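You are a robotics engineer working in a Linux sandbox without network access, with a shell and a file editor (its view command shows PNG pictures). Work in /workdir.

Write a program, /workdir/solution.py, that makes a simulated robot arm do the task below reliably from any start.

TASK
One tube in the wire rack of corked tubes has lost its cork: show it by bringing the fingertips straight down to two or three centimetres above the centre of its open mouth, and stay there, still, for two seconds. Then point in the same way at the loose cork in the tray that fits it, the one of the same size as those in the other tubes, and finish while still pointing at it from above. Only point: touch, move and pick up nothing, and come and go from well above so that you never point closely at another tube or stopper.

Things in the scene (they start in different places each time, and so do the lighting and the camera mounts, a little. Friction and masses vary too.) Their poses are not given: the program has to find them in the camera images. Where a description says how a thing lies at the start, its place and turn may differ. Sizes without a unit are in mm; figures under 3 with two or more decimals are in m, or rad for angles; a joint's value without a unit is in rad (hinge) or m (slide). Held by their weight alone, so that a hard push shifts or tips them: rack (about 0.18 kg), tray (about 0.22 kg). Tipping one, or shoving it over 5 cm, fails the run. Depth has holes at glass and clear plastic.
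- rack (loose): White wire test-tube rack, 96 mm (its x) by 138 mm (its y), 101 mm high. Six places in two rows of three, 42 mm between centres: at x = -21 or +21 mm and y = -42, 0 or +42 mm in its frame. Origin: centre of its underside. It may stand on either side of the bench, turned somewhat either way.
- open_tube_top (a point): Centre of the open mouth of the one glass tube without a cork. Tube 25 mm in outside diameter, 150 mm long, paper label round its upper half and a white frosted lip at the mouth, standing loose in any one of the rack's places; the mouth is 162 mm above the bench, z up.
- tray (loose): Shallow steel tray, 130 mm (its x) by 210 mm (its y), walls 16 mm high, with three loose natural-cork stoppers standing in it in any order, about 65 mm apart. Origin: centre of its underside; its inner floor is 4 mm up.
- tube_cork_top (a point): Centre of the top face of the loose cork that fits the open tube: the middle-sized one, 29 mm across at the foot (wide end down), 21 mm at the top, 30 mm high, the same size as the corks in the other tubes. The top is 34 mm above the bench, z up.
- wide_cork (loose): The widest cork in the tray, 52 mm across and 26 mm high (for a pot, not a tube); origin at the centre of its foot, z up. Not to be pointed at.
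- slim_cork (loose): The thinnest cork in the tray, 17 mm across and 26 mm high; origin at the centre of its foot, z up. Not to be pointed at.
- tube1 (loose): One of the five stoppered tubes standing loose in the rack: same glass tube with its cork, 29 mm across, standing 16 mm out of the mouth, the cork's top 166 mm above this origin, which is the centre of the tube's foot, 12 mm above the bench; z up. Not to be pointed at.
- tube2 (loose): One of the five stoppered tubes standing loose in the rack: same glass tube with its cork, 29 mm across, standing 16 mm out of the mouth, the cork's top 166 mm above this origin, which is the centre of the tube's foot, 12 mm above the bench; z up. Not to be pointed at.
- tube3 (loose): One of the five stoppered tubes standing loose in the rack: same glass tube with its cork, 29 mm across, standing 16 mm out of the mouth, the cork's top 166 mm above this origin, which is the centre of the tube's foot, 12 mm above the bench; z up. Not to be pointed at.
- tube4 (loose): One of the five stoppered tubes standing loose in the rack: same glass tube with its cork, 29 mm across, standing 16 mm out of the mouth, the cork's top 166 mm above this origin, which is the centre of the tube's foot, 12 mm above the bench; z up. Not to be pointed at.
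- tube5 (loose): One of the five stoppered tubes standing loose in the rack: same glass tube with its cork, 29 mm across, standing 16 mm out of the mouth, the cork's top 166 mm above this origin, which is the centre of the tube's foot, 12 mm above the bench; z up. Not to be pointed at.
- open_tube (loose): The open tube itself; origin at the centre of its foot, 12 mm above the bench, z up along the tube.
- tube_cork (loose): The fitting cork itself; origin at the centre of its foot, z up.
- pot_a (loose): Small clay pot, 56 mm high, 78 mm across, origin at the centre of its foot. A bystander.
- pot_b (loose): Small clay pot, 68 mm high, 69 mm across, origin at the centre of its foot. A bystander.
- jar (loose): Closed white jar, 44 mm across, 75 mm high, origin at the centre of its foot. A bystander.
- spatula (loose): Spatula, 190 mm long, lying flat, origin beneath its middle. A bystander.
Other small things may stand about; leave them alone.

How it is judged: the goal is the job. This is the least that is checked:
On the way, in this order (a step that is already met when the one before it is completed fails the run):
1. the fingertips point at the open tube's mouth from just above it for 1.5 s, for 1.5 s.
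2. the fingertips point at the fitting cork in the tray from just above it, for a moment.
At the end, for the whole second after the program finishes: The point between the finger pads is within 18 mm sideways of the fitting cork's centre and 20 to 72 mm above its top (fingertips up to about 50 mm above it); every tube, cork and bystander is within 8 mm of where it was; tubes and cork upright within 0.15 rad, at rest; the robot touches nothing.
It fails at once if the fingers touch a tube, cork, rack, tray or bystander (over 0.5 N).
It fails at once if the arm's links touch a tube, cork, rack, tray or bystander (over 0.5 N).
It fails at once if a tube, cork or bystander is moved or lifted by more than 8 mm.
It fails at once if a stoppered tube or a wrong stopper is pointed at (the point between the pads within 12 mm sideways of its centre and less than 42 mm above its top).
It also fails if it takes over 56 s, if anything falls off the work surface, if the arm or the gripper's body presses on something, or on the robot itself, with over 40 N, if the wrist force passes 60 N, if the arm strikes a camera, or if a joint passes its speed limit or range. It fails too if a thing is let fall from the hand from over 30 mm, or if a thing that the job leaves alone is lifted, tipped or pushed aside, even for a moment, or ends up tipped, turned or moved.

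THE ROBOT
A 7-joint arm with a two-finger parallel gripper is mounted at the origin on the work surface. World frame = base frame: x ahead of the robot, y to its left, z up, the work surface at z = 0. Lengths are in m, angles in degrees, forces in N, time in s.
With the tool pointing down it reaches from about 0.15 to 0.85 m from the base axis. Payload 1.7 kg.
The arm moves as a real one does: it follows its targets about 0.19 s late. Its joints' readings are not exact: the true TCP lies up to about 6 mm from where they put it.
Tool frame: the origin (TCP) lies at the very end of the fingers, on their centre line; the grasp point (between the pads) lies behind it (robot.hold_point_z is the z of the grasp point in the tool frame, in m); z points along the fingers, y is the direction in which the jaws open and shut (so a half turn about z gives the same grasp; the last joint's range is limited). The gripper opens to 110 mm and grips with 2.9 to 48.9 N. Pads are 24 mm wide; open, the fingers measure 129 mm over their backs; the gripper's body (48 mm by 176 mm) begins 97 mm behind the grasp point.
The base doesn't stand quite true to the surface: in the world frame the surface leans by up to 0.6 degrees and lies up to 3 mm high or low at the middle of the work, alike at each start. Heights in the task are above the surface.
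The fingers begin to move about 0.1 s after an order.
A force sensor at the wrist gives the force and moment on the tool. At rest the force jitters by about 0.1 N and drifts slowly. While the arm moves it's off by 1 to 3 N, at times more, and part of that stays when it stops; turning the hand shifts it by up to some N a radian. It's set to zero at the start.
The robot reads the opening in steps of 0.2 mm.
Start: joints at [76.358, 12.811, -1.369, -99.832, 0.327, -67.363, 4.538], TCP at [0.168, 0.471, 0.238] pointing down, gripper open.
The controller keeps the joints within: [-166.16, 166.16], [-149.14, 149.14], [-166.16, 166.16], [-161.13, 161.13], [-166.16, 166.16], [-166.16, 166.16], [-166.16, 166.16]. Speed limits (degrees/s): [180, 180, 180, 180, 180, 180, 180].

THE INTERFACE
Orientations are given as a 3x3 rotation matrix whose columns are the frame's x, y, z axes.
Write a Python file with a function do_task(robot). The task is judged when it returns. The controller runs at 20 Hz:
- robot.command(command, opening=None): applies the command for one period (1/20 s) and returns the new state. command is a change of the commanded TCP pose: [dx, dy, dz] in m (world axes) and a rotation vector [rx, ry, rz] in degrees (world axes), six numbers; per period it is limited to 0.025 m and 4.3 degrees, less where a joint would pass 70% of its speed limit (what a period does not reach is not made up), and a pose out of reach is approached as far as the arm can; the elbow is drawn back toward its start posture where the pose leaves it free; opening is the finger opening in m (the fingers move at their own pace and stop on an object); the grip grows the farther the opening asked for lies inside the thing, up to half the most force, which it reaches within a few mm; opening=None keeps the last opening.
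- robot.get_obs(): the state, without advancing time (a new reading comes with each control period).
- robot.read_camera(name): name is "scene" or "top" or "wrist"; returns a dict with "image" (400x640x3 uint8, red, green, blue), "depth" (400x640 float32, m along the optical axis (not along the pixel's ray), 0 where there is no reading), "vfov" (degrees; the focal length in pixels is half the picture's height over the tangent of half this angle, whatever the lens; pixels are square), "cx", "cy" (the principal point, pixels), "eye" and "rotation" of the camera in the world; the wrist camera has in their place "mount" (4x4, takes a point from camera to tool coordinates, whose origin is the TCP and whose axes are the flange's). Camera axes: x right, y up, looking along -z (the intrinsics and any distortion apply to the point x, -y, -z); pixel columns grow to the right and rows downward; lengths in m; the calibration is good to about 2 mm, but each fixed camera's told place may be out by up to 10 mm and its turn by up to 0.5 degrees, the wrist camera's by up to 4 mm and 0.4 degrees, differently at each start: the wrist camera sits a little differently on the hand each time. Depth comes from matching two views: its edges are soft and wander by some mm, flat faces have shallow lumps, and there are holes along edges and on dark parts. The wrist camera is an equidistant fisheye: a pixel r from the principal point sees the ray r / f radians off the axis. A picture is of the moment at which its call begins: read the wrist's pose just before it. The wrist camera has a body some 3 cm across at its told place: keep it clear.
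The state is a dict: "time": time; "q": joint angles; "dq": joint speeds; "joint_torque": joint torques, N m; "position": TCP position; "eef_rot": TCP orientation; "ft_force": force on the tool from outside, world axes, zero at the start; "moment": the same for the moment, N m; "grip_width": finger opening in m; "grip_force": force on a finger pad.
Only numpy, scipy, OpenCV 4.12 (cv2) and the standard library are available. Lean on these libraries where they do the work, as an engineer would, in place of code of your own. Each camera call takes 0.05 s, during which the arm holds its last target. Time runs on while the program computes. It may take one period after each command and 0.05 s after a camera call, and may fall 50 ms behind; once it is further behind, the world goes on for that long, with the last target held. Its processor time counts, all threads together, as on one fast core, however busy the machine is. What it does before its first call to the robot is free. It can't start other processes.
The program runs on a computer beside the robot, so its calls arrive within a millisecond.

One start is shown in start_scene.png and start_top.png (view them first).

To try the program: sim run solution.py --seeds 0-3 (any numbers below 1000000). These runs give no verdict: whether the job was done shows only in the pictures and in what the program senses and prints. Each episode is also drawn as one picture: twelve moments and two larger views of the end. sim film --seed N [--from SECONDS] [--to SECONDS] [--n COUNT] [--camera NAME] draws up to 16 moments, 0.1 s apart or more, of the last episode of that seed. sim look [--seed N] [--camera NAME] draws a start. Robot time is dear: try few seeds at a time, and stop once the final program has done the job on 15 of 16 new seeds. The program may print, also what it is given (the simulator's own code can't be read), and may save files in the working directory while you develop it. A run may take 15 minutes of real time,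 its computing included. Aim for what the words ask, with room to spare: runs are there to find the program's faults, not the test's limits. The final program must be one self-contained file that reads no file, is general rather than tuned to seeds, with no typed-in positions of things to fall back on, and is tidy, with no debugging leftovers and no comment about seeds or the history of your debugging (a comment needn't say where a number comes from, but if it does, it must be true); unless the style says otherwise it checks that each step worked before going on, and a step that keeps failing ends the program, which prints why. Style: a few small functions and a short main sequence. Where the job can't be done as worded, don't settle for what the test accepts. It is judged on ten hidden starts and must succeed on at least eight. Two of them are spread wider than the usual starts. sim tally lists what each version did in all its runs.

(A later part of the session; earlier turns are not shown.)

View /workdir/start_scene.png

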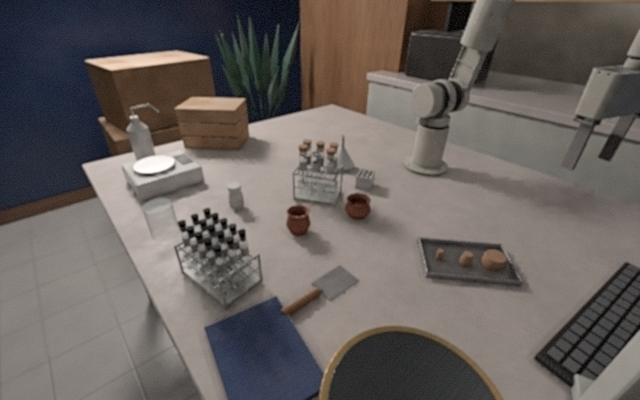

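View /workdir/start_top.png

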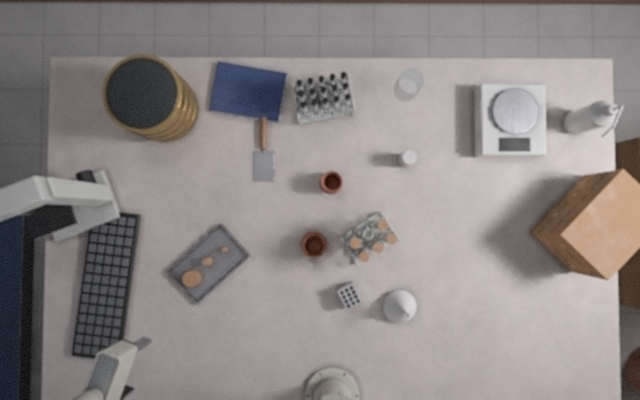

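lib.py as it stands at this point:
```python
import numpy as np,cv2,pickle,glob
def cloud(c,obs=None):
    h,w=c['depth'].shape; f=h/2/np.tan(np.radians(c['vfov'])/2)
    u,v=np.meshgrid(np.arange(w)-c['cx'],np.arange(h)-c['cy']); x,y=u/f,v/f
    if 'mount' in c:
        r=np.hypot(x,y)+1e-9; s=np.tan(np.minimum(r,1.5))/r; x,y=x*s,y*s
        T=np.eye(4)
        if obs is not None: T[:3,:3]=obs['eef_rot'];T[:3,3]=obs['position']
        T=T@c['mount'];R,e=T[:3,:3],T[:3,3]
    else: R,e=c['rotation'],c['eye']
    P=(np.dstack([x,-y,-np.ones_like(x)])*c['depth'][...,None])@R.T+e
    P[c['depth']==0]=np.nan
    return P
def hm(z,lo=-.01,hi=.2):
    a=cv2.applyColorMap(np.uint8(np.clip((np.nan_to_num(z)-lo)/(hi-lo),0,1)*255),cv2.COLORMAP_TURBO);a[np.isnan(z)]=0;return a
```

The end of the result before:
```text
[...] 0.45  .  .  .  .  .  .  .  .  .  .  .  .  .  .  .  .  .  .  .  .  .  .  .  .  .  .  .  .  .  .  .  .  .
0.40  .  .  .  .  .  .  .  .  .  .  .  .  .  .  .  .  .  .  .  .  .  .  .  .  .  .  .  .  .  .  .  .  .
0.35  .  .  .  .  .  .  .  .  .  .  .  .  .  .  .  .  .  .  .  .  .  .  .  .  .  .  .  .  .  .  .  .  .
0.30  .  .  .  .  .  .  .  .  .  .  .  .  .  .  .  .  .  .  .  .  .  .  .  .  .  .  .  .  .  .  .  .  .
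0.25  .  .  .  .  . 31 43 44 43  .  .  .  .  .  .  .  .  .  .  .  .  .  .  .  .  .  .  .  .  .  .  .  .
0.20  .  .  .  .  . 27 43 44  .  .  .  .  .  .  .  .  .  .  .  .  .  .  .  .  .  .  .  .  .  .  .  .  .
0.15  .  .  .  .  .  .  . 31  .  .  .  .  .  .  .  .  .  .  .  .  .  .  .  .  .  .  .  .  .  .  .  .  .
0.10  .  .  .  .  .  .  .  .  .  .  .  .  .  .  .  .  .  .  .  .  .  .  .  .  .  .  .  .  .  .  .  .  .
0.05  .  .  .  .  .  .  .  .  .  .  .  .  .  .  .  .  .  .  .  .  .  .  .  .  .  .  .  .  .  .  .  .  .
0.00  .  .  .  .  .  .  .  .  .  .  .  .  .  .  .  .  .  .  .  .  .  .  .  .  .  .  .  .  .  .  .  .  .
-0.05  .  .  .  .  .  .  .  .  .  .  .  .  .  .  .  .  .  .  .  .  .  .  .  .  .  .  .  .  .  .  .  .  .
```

```bash
cd /workdir; cat > explore.py <<'E'
import pickle,time,numpy as np,cv2
from scipy.spatial.transform import Rotation as Rot
exec(open('/workdir/lib.py').read())
def down(yaw):
    c,s=np.cos(yaw),np.sin(yaw); return np.array([[c,s,0],[s,-c,0],[0,0,-1.]])
def move(robot,p,R,op=None):
    for k in range(3):
        o=robot.get_obs(); d=np.r_[p-o['position'],Rot.from_matrix(R@o['eef_rot'].T).as_rotvec(degrees=True)]
        print(k,(d[:3]*1000).round(1),d[3:].round(2),round(o['time'],2))
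        if k and np.linalg.norm(d[:3])<.0007: break
        n=int(max(6,np.linalg.norm(d[:3])/.012,np.linalg.norm(d[3:])/2.2))
        s=np.diff((1-np.cos(np.linspace(0,np.pi,n+1)))/2)
        for x in s: robot.command(d*x,op)
        for _ in range(9): robot.command(np.zeros(6),op)
def do_task(robot):
    D={'top':robot.read_camera('top'),'shots':[]}
    def shot(n):
        o=robot.get_obs();D['shots'].append((n,o,robot.read_camera('wrist')));print(n,o['q'].round(0),o['grip_width'],o['ft_force'].round(1))
    shot('start')
    c=D['top'];P=cloud(c);hsv=cv2.cvtColor(c['image'],cv2.COLOR_RGB2HSV)
    m=(hsv[...,1]>55)&(hsv[...,0]<25)&(hsv[...,0]>8)&(P[...,2]>-.02)&(abs(P[...,1])<.5)&(P[...,0]<.68)
    rack=np.median(P[m&(P[...,2]>.15)],0); tray=np.median(P[m&(P[...,2]<.05)&(hsv[...,1]<90)],0)
    print(rack,tray)
    o=robot.get_obs();move(robot,o['position']+[0,0,.07],o['eef_rot'])
    y=np.arctan2(rack[1],rack[0])
    move(robot,np.r_[rack[:2],.30],down(y));shot('r30')
    move(robot,np.r_[rack[:2],.24],down(y));shot('r24')
    move(robot,np.r_[rack[:2],.24],down(y+1.57));shot('r24+')
    move(robot,np.r_[rack[:2],.24],down(y-1.57));shot('r24-')
    move(robot,np.r_[rack[:2],.24],down(y),.004);
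    for _ in range(10): robot.command(np.zeros(6))
    shot('r24c')
    move(robot,np.r_[rack[:2],.30],down(y),.11)
    y=np.arctan2(tray[1],tray[0])
    move(robot,np.r_[tray[:2],.30],down(y));shot('t30')
    move(robot,np.r_[tray[:2],.13],down(y));shot('t13')
    move(robot,np.r_[tray[:2],.13],down(y),.004)
    for _ in range(20): robot.command(np.zeros(6))
    shot('t13c')
    pickle.dump(D,open(f'data/ex_{time.time_ns()}.pkl','wb'))
E
sim run explore.py --seeds 1-2
```

```text
seed 1: ran (30.9 s)
  peaks (forces smoothed over 0.04 s; joint_speed as a share of its limit): {'wrist_N': 1.5, 'joint_speed': 0.37}
  printed:
    start [  76.   13.   -1. -100.    0.  -67.    5.] 0.110357 [-0.   0.   0.1]
    [ 0.59555411 -0.19837999  0.16900023] [0.580688   0.3731626  0.01561536]
    0 [ 0.  0. 70.] [0. 0. 0.] 0.1
    1 [0.1 0.1 1.1] [ 0.04 -0.02 -0.  ] 0.85
    2 [-0.2 -0.3 -1.3] [-0.07  0.03  0.  ] 1.6
    0 [ 427.6 -669.    -8.8] [-0.000e+00  1.000e-02 -8.879e+01] 2.35
    1 [-0.2 -0.4  0.3] [-0.02 -0.06 -0.04] 6.1
    r30 [ -4.  29. -17. -71.   8. -81.  -2.] 0.110357 [-5.3  1.   0.2]
    0 [ -0.   -0.4 -59.7] [-0.03 -0.07 -0.03] 6.15
    1 [-0.2  0.4  0. ] [0.01 0.   0.04] 6.9
    r24 [ -7.  29. -12. -78.   6. -74.  -1.] 0.110357 [-5.1  0.9 -0.1]
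    0 [-0.1  0.5  0.1] [0.000e+00 2.000e-02 8.999e+01] 6.95
    1 [ 0.8  0.1 -0.2] [ 0.01 -0.    0.03] 9.4
    2 [-0.7 -0.2  0.3] [-0.03  0.01 -0.03] 10.15
    r24+ [-19.  26.   6. -81.  -3. -73. -84.] 0.110357 [0.3 0.2 0.1]
    0 [ 0. -0. -0.] [-1.0000e-02  0.0000e+00 -1.7991e+02] 10.95
    1 [ 0.  0. -0.] [-0.01  0.   -0.  ] 15.45
    r24- [ -7.  29. -12. -78.   6. -74.  89.] 0.110357 [-4.4  5.8 -0.1]
    0 [ 0.  0. -0.] [-1.000e-02 -0.000e+00  8.996e+01] 15.5
    1 [ 0.6  0.1 -0.3] [ 0.03 -0.    0.03] 17.95
    2 [-0.7 -0.2  0.3] [-0.03  0.02 -0.03] 18.7
    r24c [-18.  26.   6. -81.  -3. -73.   6.] 0.004056 [-5.1  0.6  0. ]
    0 [ 0. -0. 60.] [-0.   -0.01  0.  ] 20.0
    1 [ 0.1 -0.3  1.4] [-0.03 -0.09 -0.02] 20.75
    2 [-0.1  0.3 -1.5] [0.03 0.09 0.02] 21.5
    0 [-1.510e+01  5.716e+02 -3.000e-01] [-0.000e+00  3.000e-02  5.115e+01] 22.25
    1 [-0.   0.6  0.2] [0.04 0.   0.04] 25.05
    t30 [ 26.  31.  18. -65.  -9. -85.  10.] 0.11001899999999999 [-2.2 -0.8 -0. ]
    0 [   0.     0.5 -169.7] [ 0.04 -0.    0.03] 25.1
    1 [-0.2 -0.8 -1.2] [-0.06  0.05 -0.03] 26.25
    2 [0.5 0.3 1.4] [ 0.05 -0.08 -0.01] 27.0
    t13 [ 31.  37.   8. -78.  -6. -65.   7.] 0.11001899999999999 [-2.3 -0.6 -0. ]
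    0 [-0.1 -0.1 -0. ] [-0.02  0.02  0.  ] 27.8
    1 [ 0.1  0.1 -0. ] [ 0.01 -0.01  0.  ] 28.55
    t13c [ 32.  37.   7. -78.  -4. -65.   7.] 0.004056 [-2.1 -0.5 -0. ]
seed 2: ran (31.65 s)
  peaks (forces smoothed over 0.04 s; joint_speed as a share of its limit): {'wrist_N': 1.5, 'joint_speed': 0.36}
  printed:
    start [  76.   13.   -1. -100.    0.  -67.    5.] 0.110357 [-0.   0.  -0.1]
    [0.62840418 0.16594559 0.17754421] [ 0.59644112 -0.27897519  0.03397265]
    0 [ 0.  0. 70.] [0. 0. 0.] 0.1
    1 [0.1 0.  1.1] [ 0.04 -0.02 -0.  ] 0.85
    2 [-0.2 -0.3 -1.3] [-0.07  0.03  0.  ] 1.6
    0 [ 460.4 -304.7   -8.8] [-1.000e-02  1.000e-02 -5.557e+01] 2.35
    1 [-0.1 -0.7  0.7] [ 0.01 -0.05 -0.06] 5.1
    2 [ 0.2  0.7 -0.2] [ 0.   -0.01  0.06] 5.85
    r30 [ 20.  28.  -3. -69.   1. -82.   3.] 0.110357 [-1.1 -1.  -0. ]
    0 [ -0.   0. -60.] [-0.    0.01  0.  ] 6.65
    1 [-0.3 -0.1 -1.1] [-0.02  0.06  0.  ] 7.4
    2 [0.3 0.1 1.1] [ 0.02 -0.06 -0.  ] 8.15
    r24 [ 18.  29.   1. -76.  -1. -75.   4.] 0.110357 [-0.8 -0.9 -0.2]
    0 [-0.1 -0.   0. ] [-2.000e-02  1.000e-02  8.995e+01] 8.95
    1 [ 0.3  0.3 -0.6] [0.03 0.03 0.03] 11.4
    2 [-0.2 -0.2  0.6] [-0.02 -0.03 -0.03] 12.15
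    r24+ [ 11.  28.  11. -78.  -5. -75. -82.] 0.110357 [0.4 0.7 0.3]
    0 [-0.2 -0.2  0.6] [-5.0000e-02  3.0000e-02 -1.7994e+02] 12.2
    1 [-0.  0. -0.] [-0.   -0.01 -0.  ] 16.7
    r24- [ 25.  31. -10. -74.   5. -75.  90.] 0.110357 [-2.5  0.5  0. ]
    0 [-0.1  0.1 -0. ] [ 0.000e+00 -1.000e-02  8.996e+01] 16.75
    1 [ 0.4  0.4 -0.4] [0.02 0.03 0.03] 19.2
    r24c [ 13.  28.   9. -78.  -4. -75.   7.] 0.004056 [-1.  -0.8 -0.2]
    0 [ 0.1 -0.1 60. ] [ 0.    0.   -0.01] 19.75
    1 [ 0.2 -0.9  1.4] [-0.03 -0.08 -0.08] 20.5
    2 [-0.2  0.8 -1.8] [0.01 0.11 0.08] 21.25
    0 [-3.180e+01 -4.448e+02  4.000e-01] [ -0.    -0.05 -39.86] 22.0
    1 [-0.7 -0.8  0.4] [-0.02  0.01 -0.06] 24.3
    2 [ 0.5  0.7 -0.5] [0.02 0.01 0.06] 25.05
    t30 [-22.  29.   1. -68.  -0. -83.   4.] 0.11001899999999999 [-2.  -0.7  0.2]
    0 [   0.    0. -170.] [ 0. -0.  0.] 25.85
    1 [-0.5  0.1 -1.5] [ 0.05  0.1  -0.01] 27.0
    2 [ 0.5 -0.1  1.8] [-0.06 -0.11  0.01] 27.75
    t13 [-23.  35.   2. -83.  -2. -63.   5.] 0.11001899999999999 [-1.8 -0.6  0.1]
    0 [-0.1  0.  -0.2] [ 0.01  0.03 -0.  ] 28.55
    1 [ 0.1 -0.  -0.1] [-0.   -0.01 -0.  ] 29.3
    t13c [-23.  35.   3. -83.  -2. -63.   5.] 0.004056 [-1.7 -0.6  0.1]
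seed 1 drawn, picture: /workdir/pics/film_5_1.png
seed 2 drawn, picture: /workdir/pics/film_5_2.png
2 run
```

```bash
cd /workdir; python3 -c "
from lib import *
for k,f in enumerate(sorted(glob.glob('data/ex*'))):
    D=pickle.load(open(f,'rb'));t=[]
    for n,o,c in D['shots']:
        if n in('r24','r24c','t13','t13c'):
            P=cloud(c,o);s=np.s_[60:300,180:460]
            t.append(cv2.resize(np.hstack([c['image'][s][...,::-1],hm(P[...,2],*((.1,.3) if n[0]=='r' else (-.01,.06)))[s]]),None,fx=1.7,fy=1.7,interpolation=0))
    cv2.imwrite(f'm{k}.png',np.vstack([np.hstack(t[:2]),np.hstack(t[2:])]))
"
```

View /workdir/m0.png

View /workdir/m1.png

View /workdir/pics/film_5_1.png

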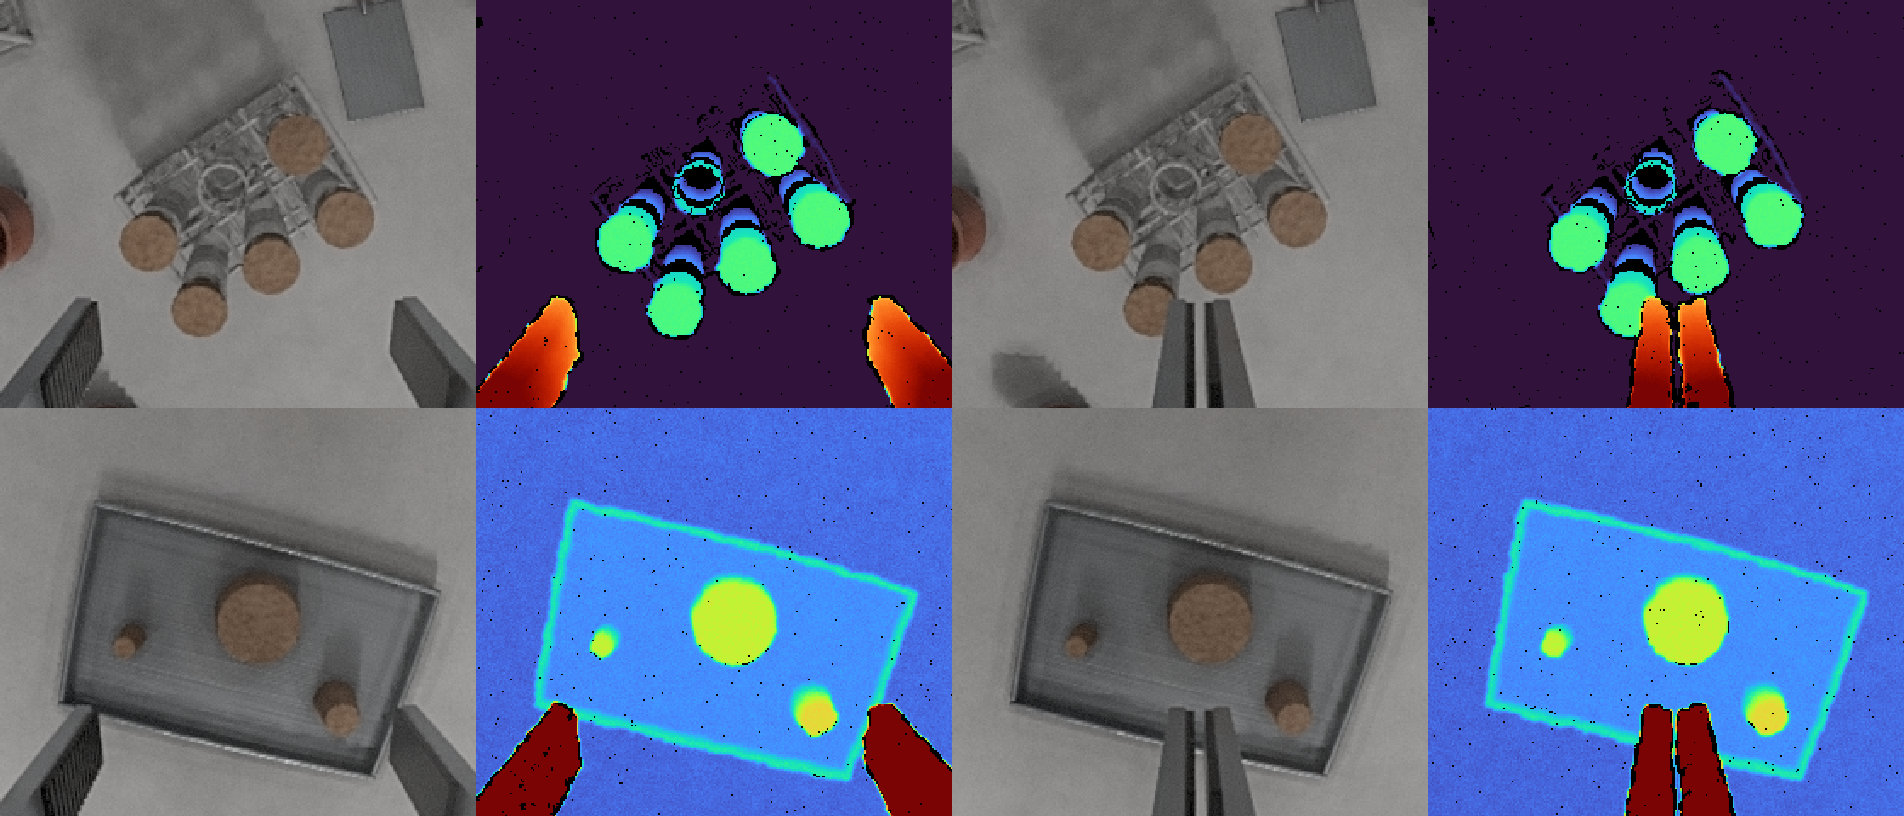

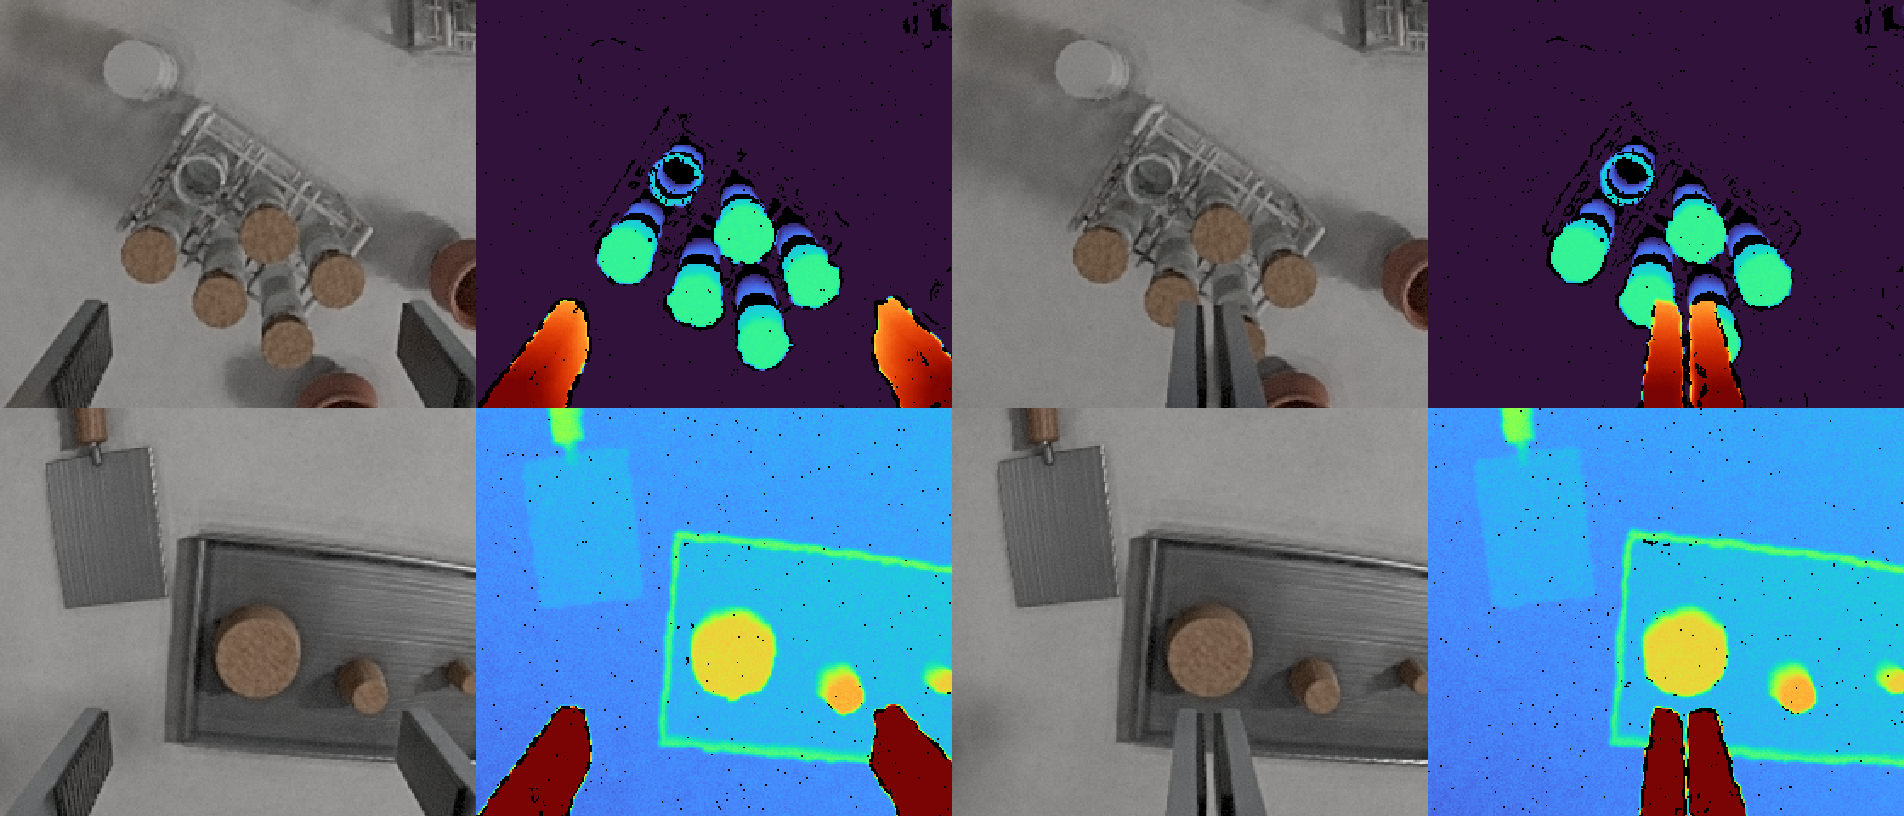

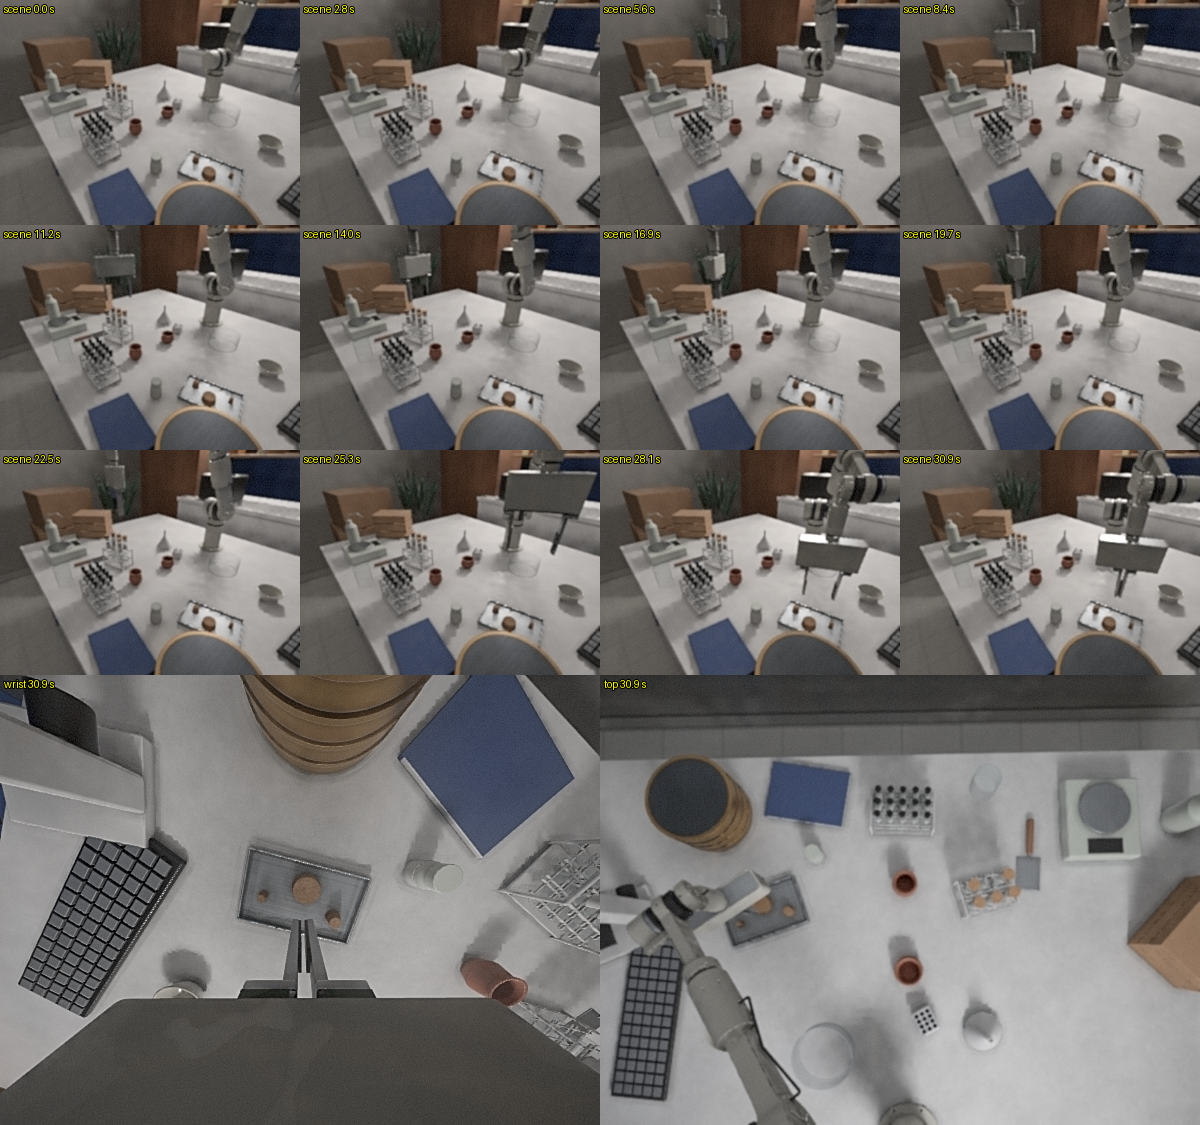

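```bash
cd /workdir; cat > an.py <<'E'
from lib import *
np.set_printoptions(suppress=True,precision=1,linewidth=150)
ims=[]
for k,f in enumerate(sorted(glob.glob('data/ex*'))):
    D=pickle.load(open(f,'rb'));row=[]
    for n,o,c in D['shots']:
        P=cloud(c,o);hsv=cv2.cvtColor(c['image'],cv2.COLOR_RGB2HSV)
        m=(hsv[...,1]>60)&(hsv[...,0]<25)&(hsv[...,0]>6)
        if n[0]=='r':
            near=np.linalg.norm(P[...,:2]-o['position'][:2],axis=2)<.1
            top=np.nanpercentile(P[m&near&(P[...,2]>.15),2],60)
            N,l,st,ce=cv2.connectedComponentsWithStats(np.uint8(m&near&(P[...,2]>top-.004)))
            C=np.array([P[l==i].mean(0) for i in range(1,N) if st[i,4]>60])
            ring=P[near&(abs(P[...,2]-(top-.016))<.005)]
            ring=ring[np.min(np.linalg.norm(ring[:,None,:2]-C[:,:2],axis=2),1)>.022]
            from scipy.optimize import least_squares
            r=least_squares(lambda p:np.linalg.norm(ring[:,:2]-p[:2],axis=1)-p[2],np.r_[np.median(ring[:,:2],0),.012],loss='cauchy',f_scale=.001)
            print(n,len(C),C.mean(0)*1000,'top',round(top*1000,1),'ring',len(ring),r.x*1000,np.percentile(ring[:,2],[25,50,75,95])*1000, 'table',np.nanmedian(P[near&(P[...,2]<.02),2])*1000)
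        T=cloud(c)
        fm=(T[...,2]<.01)&(T[...,2]>-.06)&(abs(T[...,0])<.03)&(abs(T[...,1])<.08)
        Q=T[fm]*1000
        if n in('start','r24','r24c','t13c'):
            for z in(-50,-40,-30,-20,-10):
                s=Q[abs(Q[:,2]-z)<4]; print('   ',n,z,np.percentile(s[:,0],[25,50,75]),np.percentile(s[:,1],[5,25,75,95]))
            print('   tip',np.percentile(Q[:,2],[95,98,99,100]))
            im=np.zeros((400,800,3),np.uint8)
            for p in Q:
                cv2.circle(im,(int(320+p[1]*4),int(300+p[2]*4)),1,(0,255,0));cv2.circle(im,(int(680+p[0]*4),int(300+p[2]*4)),1,(0,255,255))
            cv2.line(im,(0,300),(800,300),(255,0,0));cv2.line(im,(320,0),(320,400),(255,0,0));cv2.line(im,(680,0),(680,400),(255,0,0))
            if n in('r24','r24c'):row.append(im)
    ims.append(np.hstack(row))
cv2.imwrite('m.png',np.vstack(ims))
E
python3 an.py
```

View /workdir/m.png

```text
    start -50 [-3.4  5.3  9.7] [-64.3 -57.9  52.5  58.6]
    start -40 [-2.5  5.8  9.9] [-63.5 -57.9  52.3  58.4]
    start -30 [-3.7  4.7  9.8] [-64.7 -58.2  52.2  57.9]
    start -20 [-3.3  4.9  9.6] [-63.  -58.2  52.2  57.7]
    start -10 [-2.   4.8  9.9] [-64.  -58.7  52.1  57. ]
   tip [-8.3 -2.8  2.6  9.9]
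r30 5 [ 611.4 -204.   181.7] top 181.9 ring 44 [ 635.6 -197.8   11.7] [161.6 162.5 164.3 165.1] table 4.77064915671499
r24 5 [ 611.3 -204.1  181.5] top 181.8 ring 133 [ 635.4 -197.4   11.5] [162.3 163.4 164.6 165.8] table 4.814253646917344
    r24 -50 [-2.7  4.9  9.8] [-64.8 -58.1  52.5  58.8]
    r24 -40 [-2.3  5.6  9.9] [-64.1 -58.1  52.4  58.4]
    r24 -30 [-2.9  5.7  9.8] [-64.3 -58.3  52.3  58.2]
    r24 -20 [-3.1  4.6  9.5] [-63.9 -58.2  52.5  58.3]
    r24 -10 [-3.5  4.2  9.6] [-63.4 -58.5  52.4  57.4]
   tip [-8.4 -3.8  0.2  9.9]
r24+ 5 [ 608.2 -206.9  181.9] top 182.1 ring 169 [ 632.5 -200.8   11.6] [162.3 163.5 164.6 166.5] table 4.152709800831378
r24- 5 [ 614.4 -207.4  181.7] top 181.9 ring 184 [ 638.7 -200.6   11.6] [162.1 163.1 164.1 165.7] table 3.968023526907505
r24c 5 [ 611.8 -203.6  182. ] top 182.2 ring 140 [ 635.7 -197.4   11.6] [162.8 164.  165.2 166.5] table 5.186607349772276
    r24c -50 [ 9.2  9.9 10.2] [-14.2  -9.5   3.2   7.6]
    r24c -40 [ 9.5 10.  10.4] [-14.   -9.4   3.7   7.5]
    r24c -30 [ 9.3 10.1 10.4] [-13.1  -9.4   3.1   7.5]
    r24c -20 [ 9.  10.  10.5] [-13.4  -9.6   2.7   7.6]
    r24c -10 [ 8.9 10.  10.5] [-12.8  -9.2   3.1   7.1]
   tip [-8.1 -2.2  3.   9.9]
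    t13c -50 [ 9.2  9.9 10.2] [-13.5  -8.6   4.    8.4]
    t13c -40 [ 9.5 10.1 10.4] [-13.3  -9.3   3.2   7.6]
    t13c -30 [ 9.5 10.1 10.5] [-12.6  -9.1   3.3   7.1]
    t13c -20 [ 9.3 10.  10.4] [-12.9  -8.5   3.1   7. ]
    t13c -10 [ 9.1 10.1 10.7] [-12.8  -8.6   2.5   6.6]
   tip [-6.4  1.9  6.8  9.6]
    start -50 [-4.1  4.4  8.4] [-61.3 -54.9  55.6  62. ]
    start -40 [-4.7  4.2  8.5] [-61.6 -55.   55.7  62. ]
    start -30 [-4.3  4.5  8.2] [-61.  -54.8  55.8  61.9]
    start -20 [-5.9  3.5  8.2] [-60.9 -54.5  55.9  61.1]
    start -10 [-4.1  4.   8.2] [-60.9 -54.5  55.7  61.2]
   tip [-7.3 -3.   1.3  9.7]
r30 5 [620.7 162.6 176.2] top 176.4 ring 46 [661.9 201.2  11.7] [156.7 157.3 158.5 160.3] table -0.4179919900019202
r24 6 [620.8 173.3 202.3] top 176.4 ring 150 [661.  201.2  11.7] [156.9 157.8 159.5 160.7] table -0.4142156216250248
    r24 -50 [-4.3  4.1  8.5] [-61.5 -54.8  55.7  62. ]
    r24 -40 [-4.5  4.1  8.4] [-61.5 -55.   55.8  62.3]
    r24 -30 [-3.3  4.6  8.2] [-60.4 -54.9  56.   62.3]
    r24 -20 [-4.2  3.9  8.2] [-61.4 -54.6  55.7  62. ]
    r24 -10 [-4.3  4.5  8.2] [-61.  -54.6  55.8  61.4]
   tip [-6.9 -2.2  2.5  9.9]
r24+ 6 [634.5 166.9 201.9] top 176.6 ring 110 [664.6 200.3  11.8] [157.5 158.4 159.7 161.1] table -1.5321535831959443
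r24- 5 [621.3 165.7 176. ] top 176.3 ring 168 [661.7 204.9  11.7] [156.3 157.2 158.1 159.6] table -0.8739972305899235
r24c 5 [621.9 162.  176.5] top 176.6 ring 151 [661.  201.5  11.6] [157.2 158.2 159.7 161. ] table -0.32098966721180733
    r24c -50 [7.4 8.5 9. ] [-9.9 -5.7  6.6 11.3]
    r24c -40 [7.8 8.6 9. ] [-9.7 -5.   6.8 11. ]
    r24c -30 [7.5 8.4 8.7] [-9.4 -5.2  6.7 10.9]
    r24c -20 [6.4 8.1 8.5] [-9.7 -5.7  6.  10.6]
    r24c -10 [6.9 8.1 8.7] [-9.9 -5.9  6.2 10.5]
   tip [-4.5 -0.9  4.8  9.8]
    t13c -50 [7.5 8.6 9. ] [-10.4  -6.2   6.7  11.4]
    t13c -40 [7.8 8.5 9. ] [-10.2  -5.7   6.5  11.3]
    t13c -30 [7.2 8.5 8.8] [-9.9 -5.2  5.9 10.2]
    t13c -20 [7.5 8.2 8.6] [-9.1 -5.1  5.7  9.8]
    t13c -10 [7.1 8.2 8.6] [-9.9 -6.3  5.7  9.9]
   tip [-7.2 -1.7  3.1  9.8]
```

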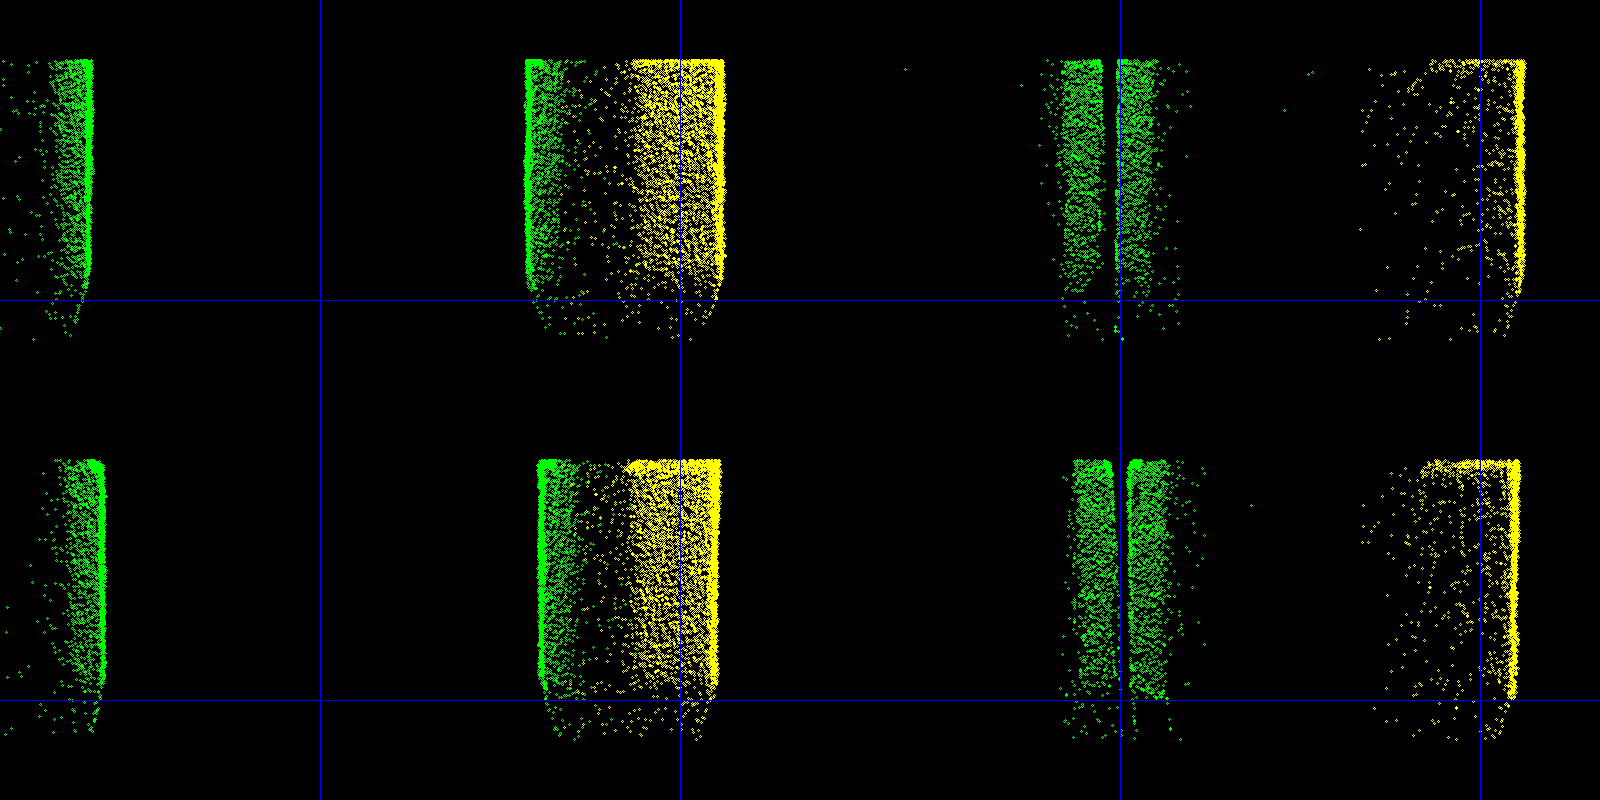

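```bash
cd /workdir; cat > an2.py <<'E'
from lib import *
np.set_printoptions(suppress=True,precision=1,linewidth=150)
ims=[]
for k,f in enumerate(sorted(glob.glob('data/ex*'))):
    D=pickle.load(open(f,'rb'));row=[]
    for n,o,c in D['shots']:
        T=cloud(c);e=c['mount'][:3,3]
        ray=cloud({**c,'depth':np.ones_like(c['depth'])})-e
        fm=(T[...,2]<-.01)&(T[...,2]>-.05)&(abs(T[...,0])<.02)&(abs(T[...,1])<.08)
        Q=T[fm]; y0=np.mean(np.percentile(Q[:,1],[20,80])); w=o['grip_width']/2
        a=abs(Q[:,1]-y0)-w; x0=np.median(Q[(a>.003)&(a<.007),0])
        F=e+ray*((x0-e[0])/ray[...,:1]); a=abs(F[...,1]-y0)-w
        strip=(a>.002)&(a<.007)&(abs(F[...,2])<.014)
        g=abs(cv2.Sobel(c['image'].astype('f4').mean(2),-1,0,1))
        zs=np.arange(-.008,.008,.00025);W=np.exp(-.5*((F[strip][:,2]-zs[:,None])/.001)**2);pr=W@g[strip]/W.sum(1)
        fin=(T[...,2]<.02)[strip];hole=np.isnan(T[...,2])[strip]; z=np.sort(F[strip][:,2])
        print(n,np.array([x0,y0,zs[pr.argmax()],z[fin.sum()],z[min(len(z)-1,(fin|hole).sum())]])*1000,pr.max().round(),np.median(pr).round())
        if n[-1]=='c': ims.append(cv2.resize(np.hstack([c['image'][220:270,300:360,::-1],hm(T[220:270,300:360,2],-.04,.04)]),None,fx=7,fy=7,interpolation=0))
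cv2.imwrite('m.png',np.vstack([np.hstack(ims[:2]),np.hstack(ims[2:])]))
E
python3 an2.py
```

View /workdir/m.png

```text
start [10.4 -2.9 -2.2 -3.4 -0.1] 150.0 28.0
r30 [10.4 -3.  -2.5 -3.5 -0.2] 164.0 26.0
r24 [10.4 -2.9 -2.2 -3.4 -0. ] 170.0 27.0
r24+ [10.5 -2.9 -2.7 -3.7 -0.2] 92.0 19.0
r24- [10.4 -3.  -2.  -3.5 -0.1] 61.0 16.0
r24c [10.4 -3.1 -2.  -3.4  1.6] 146.0 69.0
t30 [10.4 -2.9 -2.2 -3.4 -1.7] 182.0 27.0
t13 [10.4 -2.8 -2.  -3.5 -1.8] 151.0 48.0
t13c [10.4 -2.9 -2.2 -3.5 -0.2] 128.0 36.0
start [ 8.9  0.5 -0.7 -2.8  0.6] 126.0 32.0
r30 [ 8.9  0.5 -0.7 -1.7 -0.1] 176.0 24.0
r24 [ 8.8  0.5 -0.7 -1.4  0.6] 143.0 32.0
r24+ [ 8.9  0.5 -0.7 -1.8  0.4] 131.0 26.0
r24- [ 8.8  0.6 -0.7 -2.7  0.5] 148.0 27.0
r24c [ 8.8  0.5 -1.7 -1.1  2.3] 41.0 33.0
t30 [ 8.8  0.4 -0.7 -1.5  0.3] 129.0 28.0
t13 [ 8.9  0.5 -0.2 -1.6 -1.1] 69.0 20.0
t13c [ 8.8  0.3  0.3 -2.7 -1.1] 74.0 19.0
```

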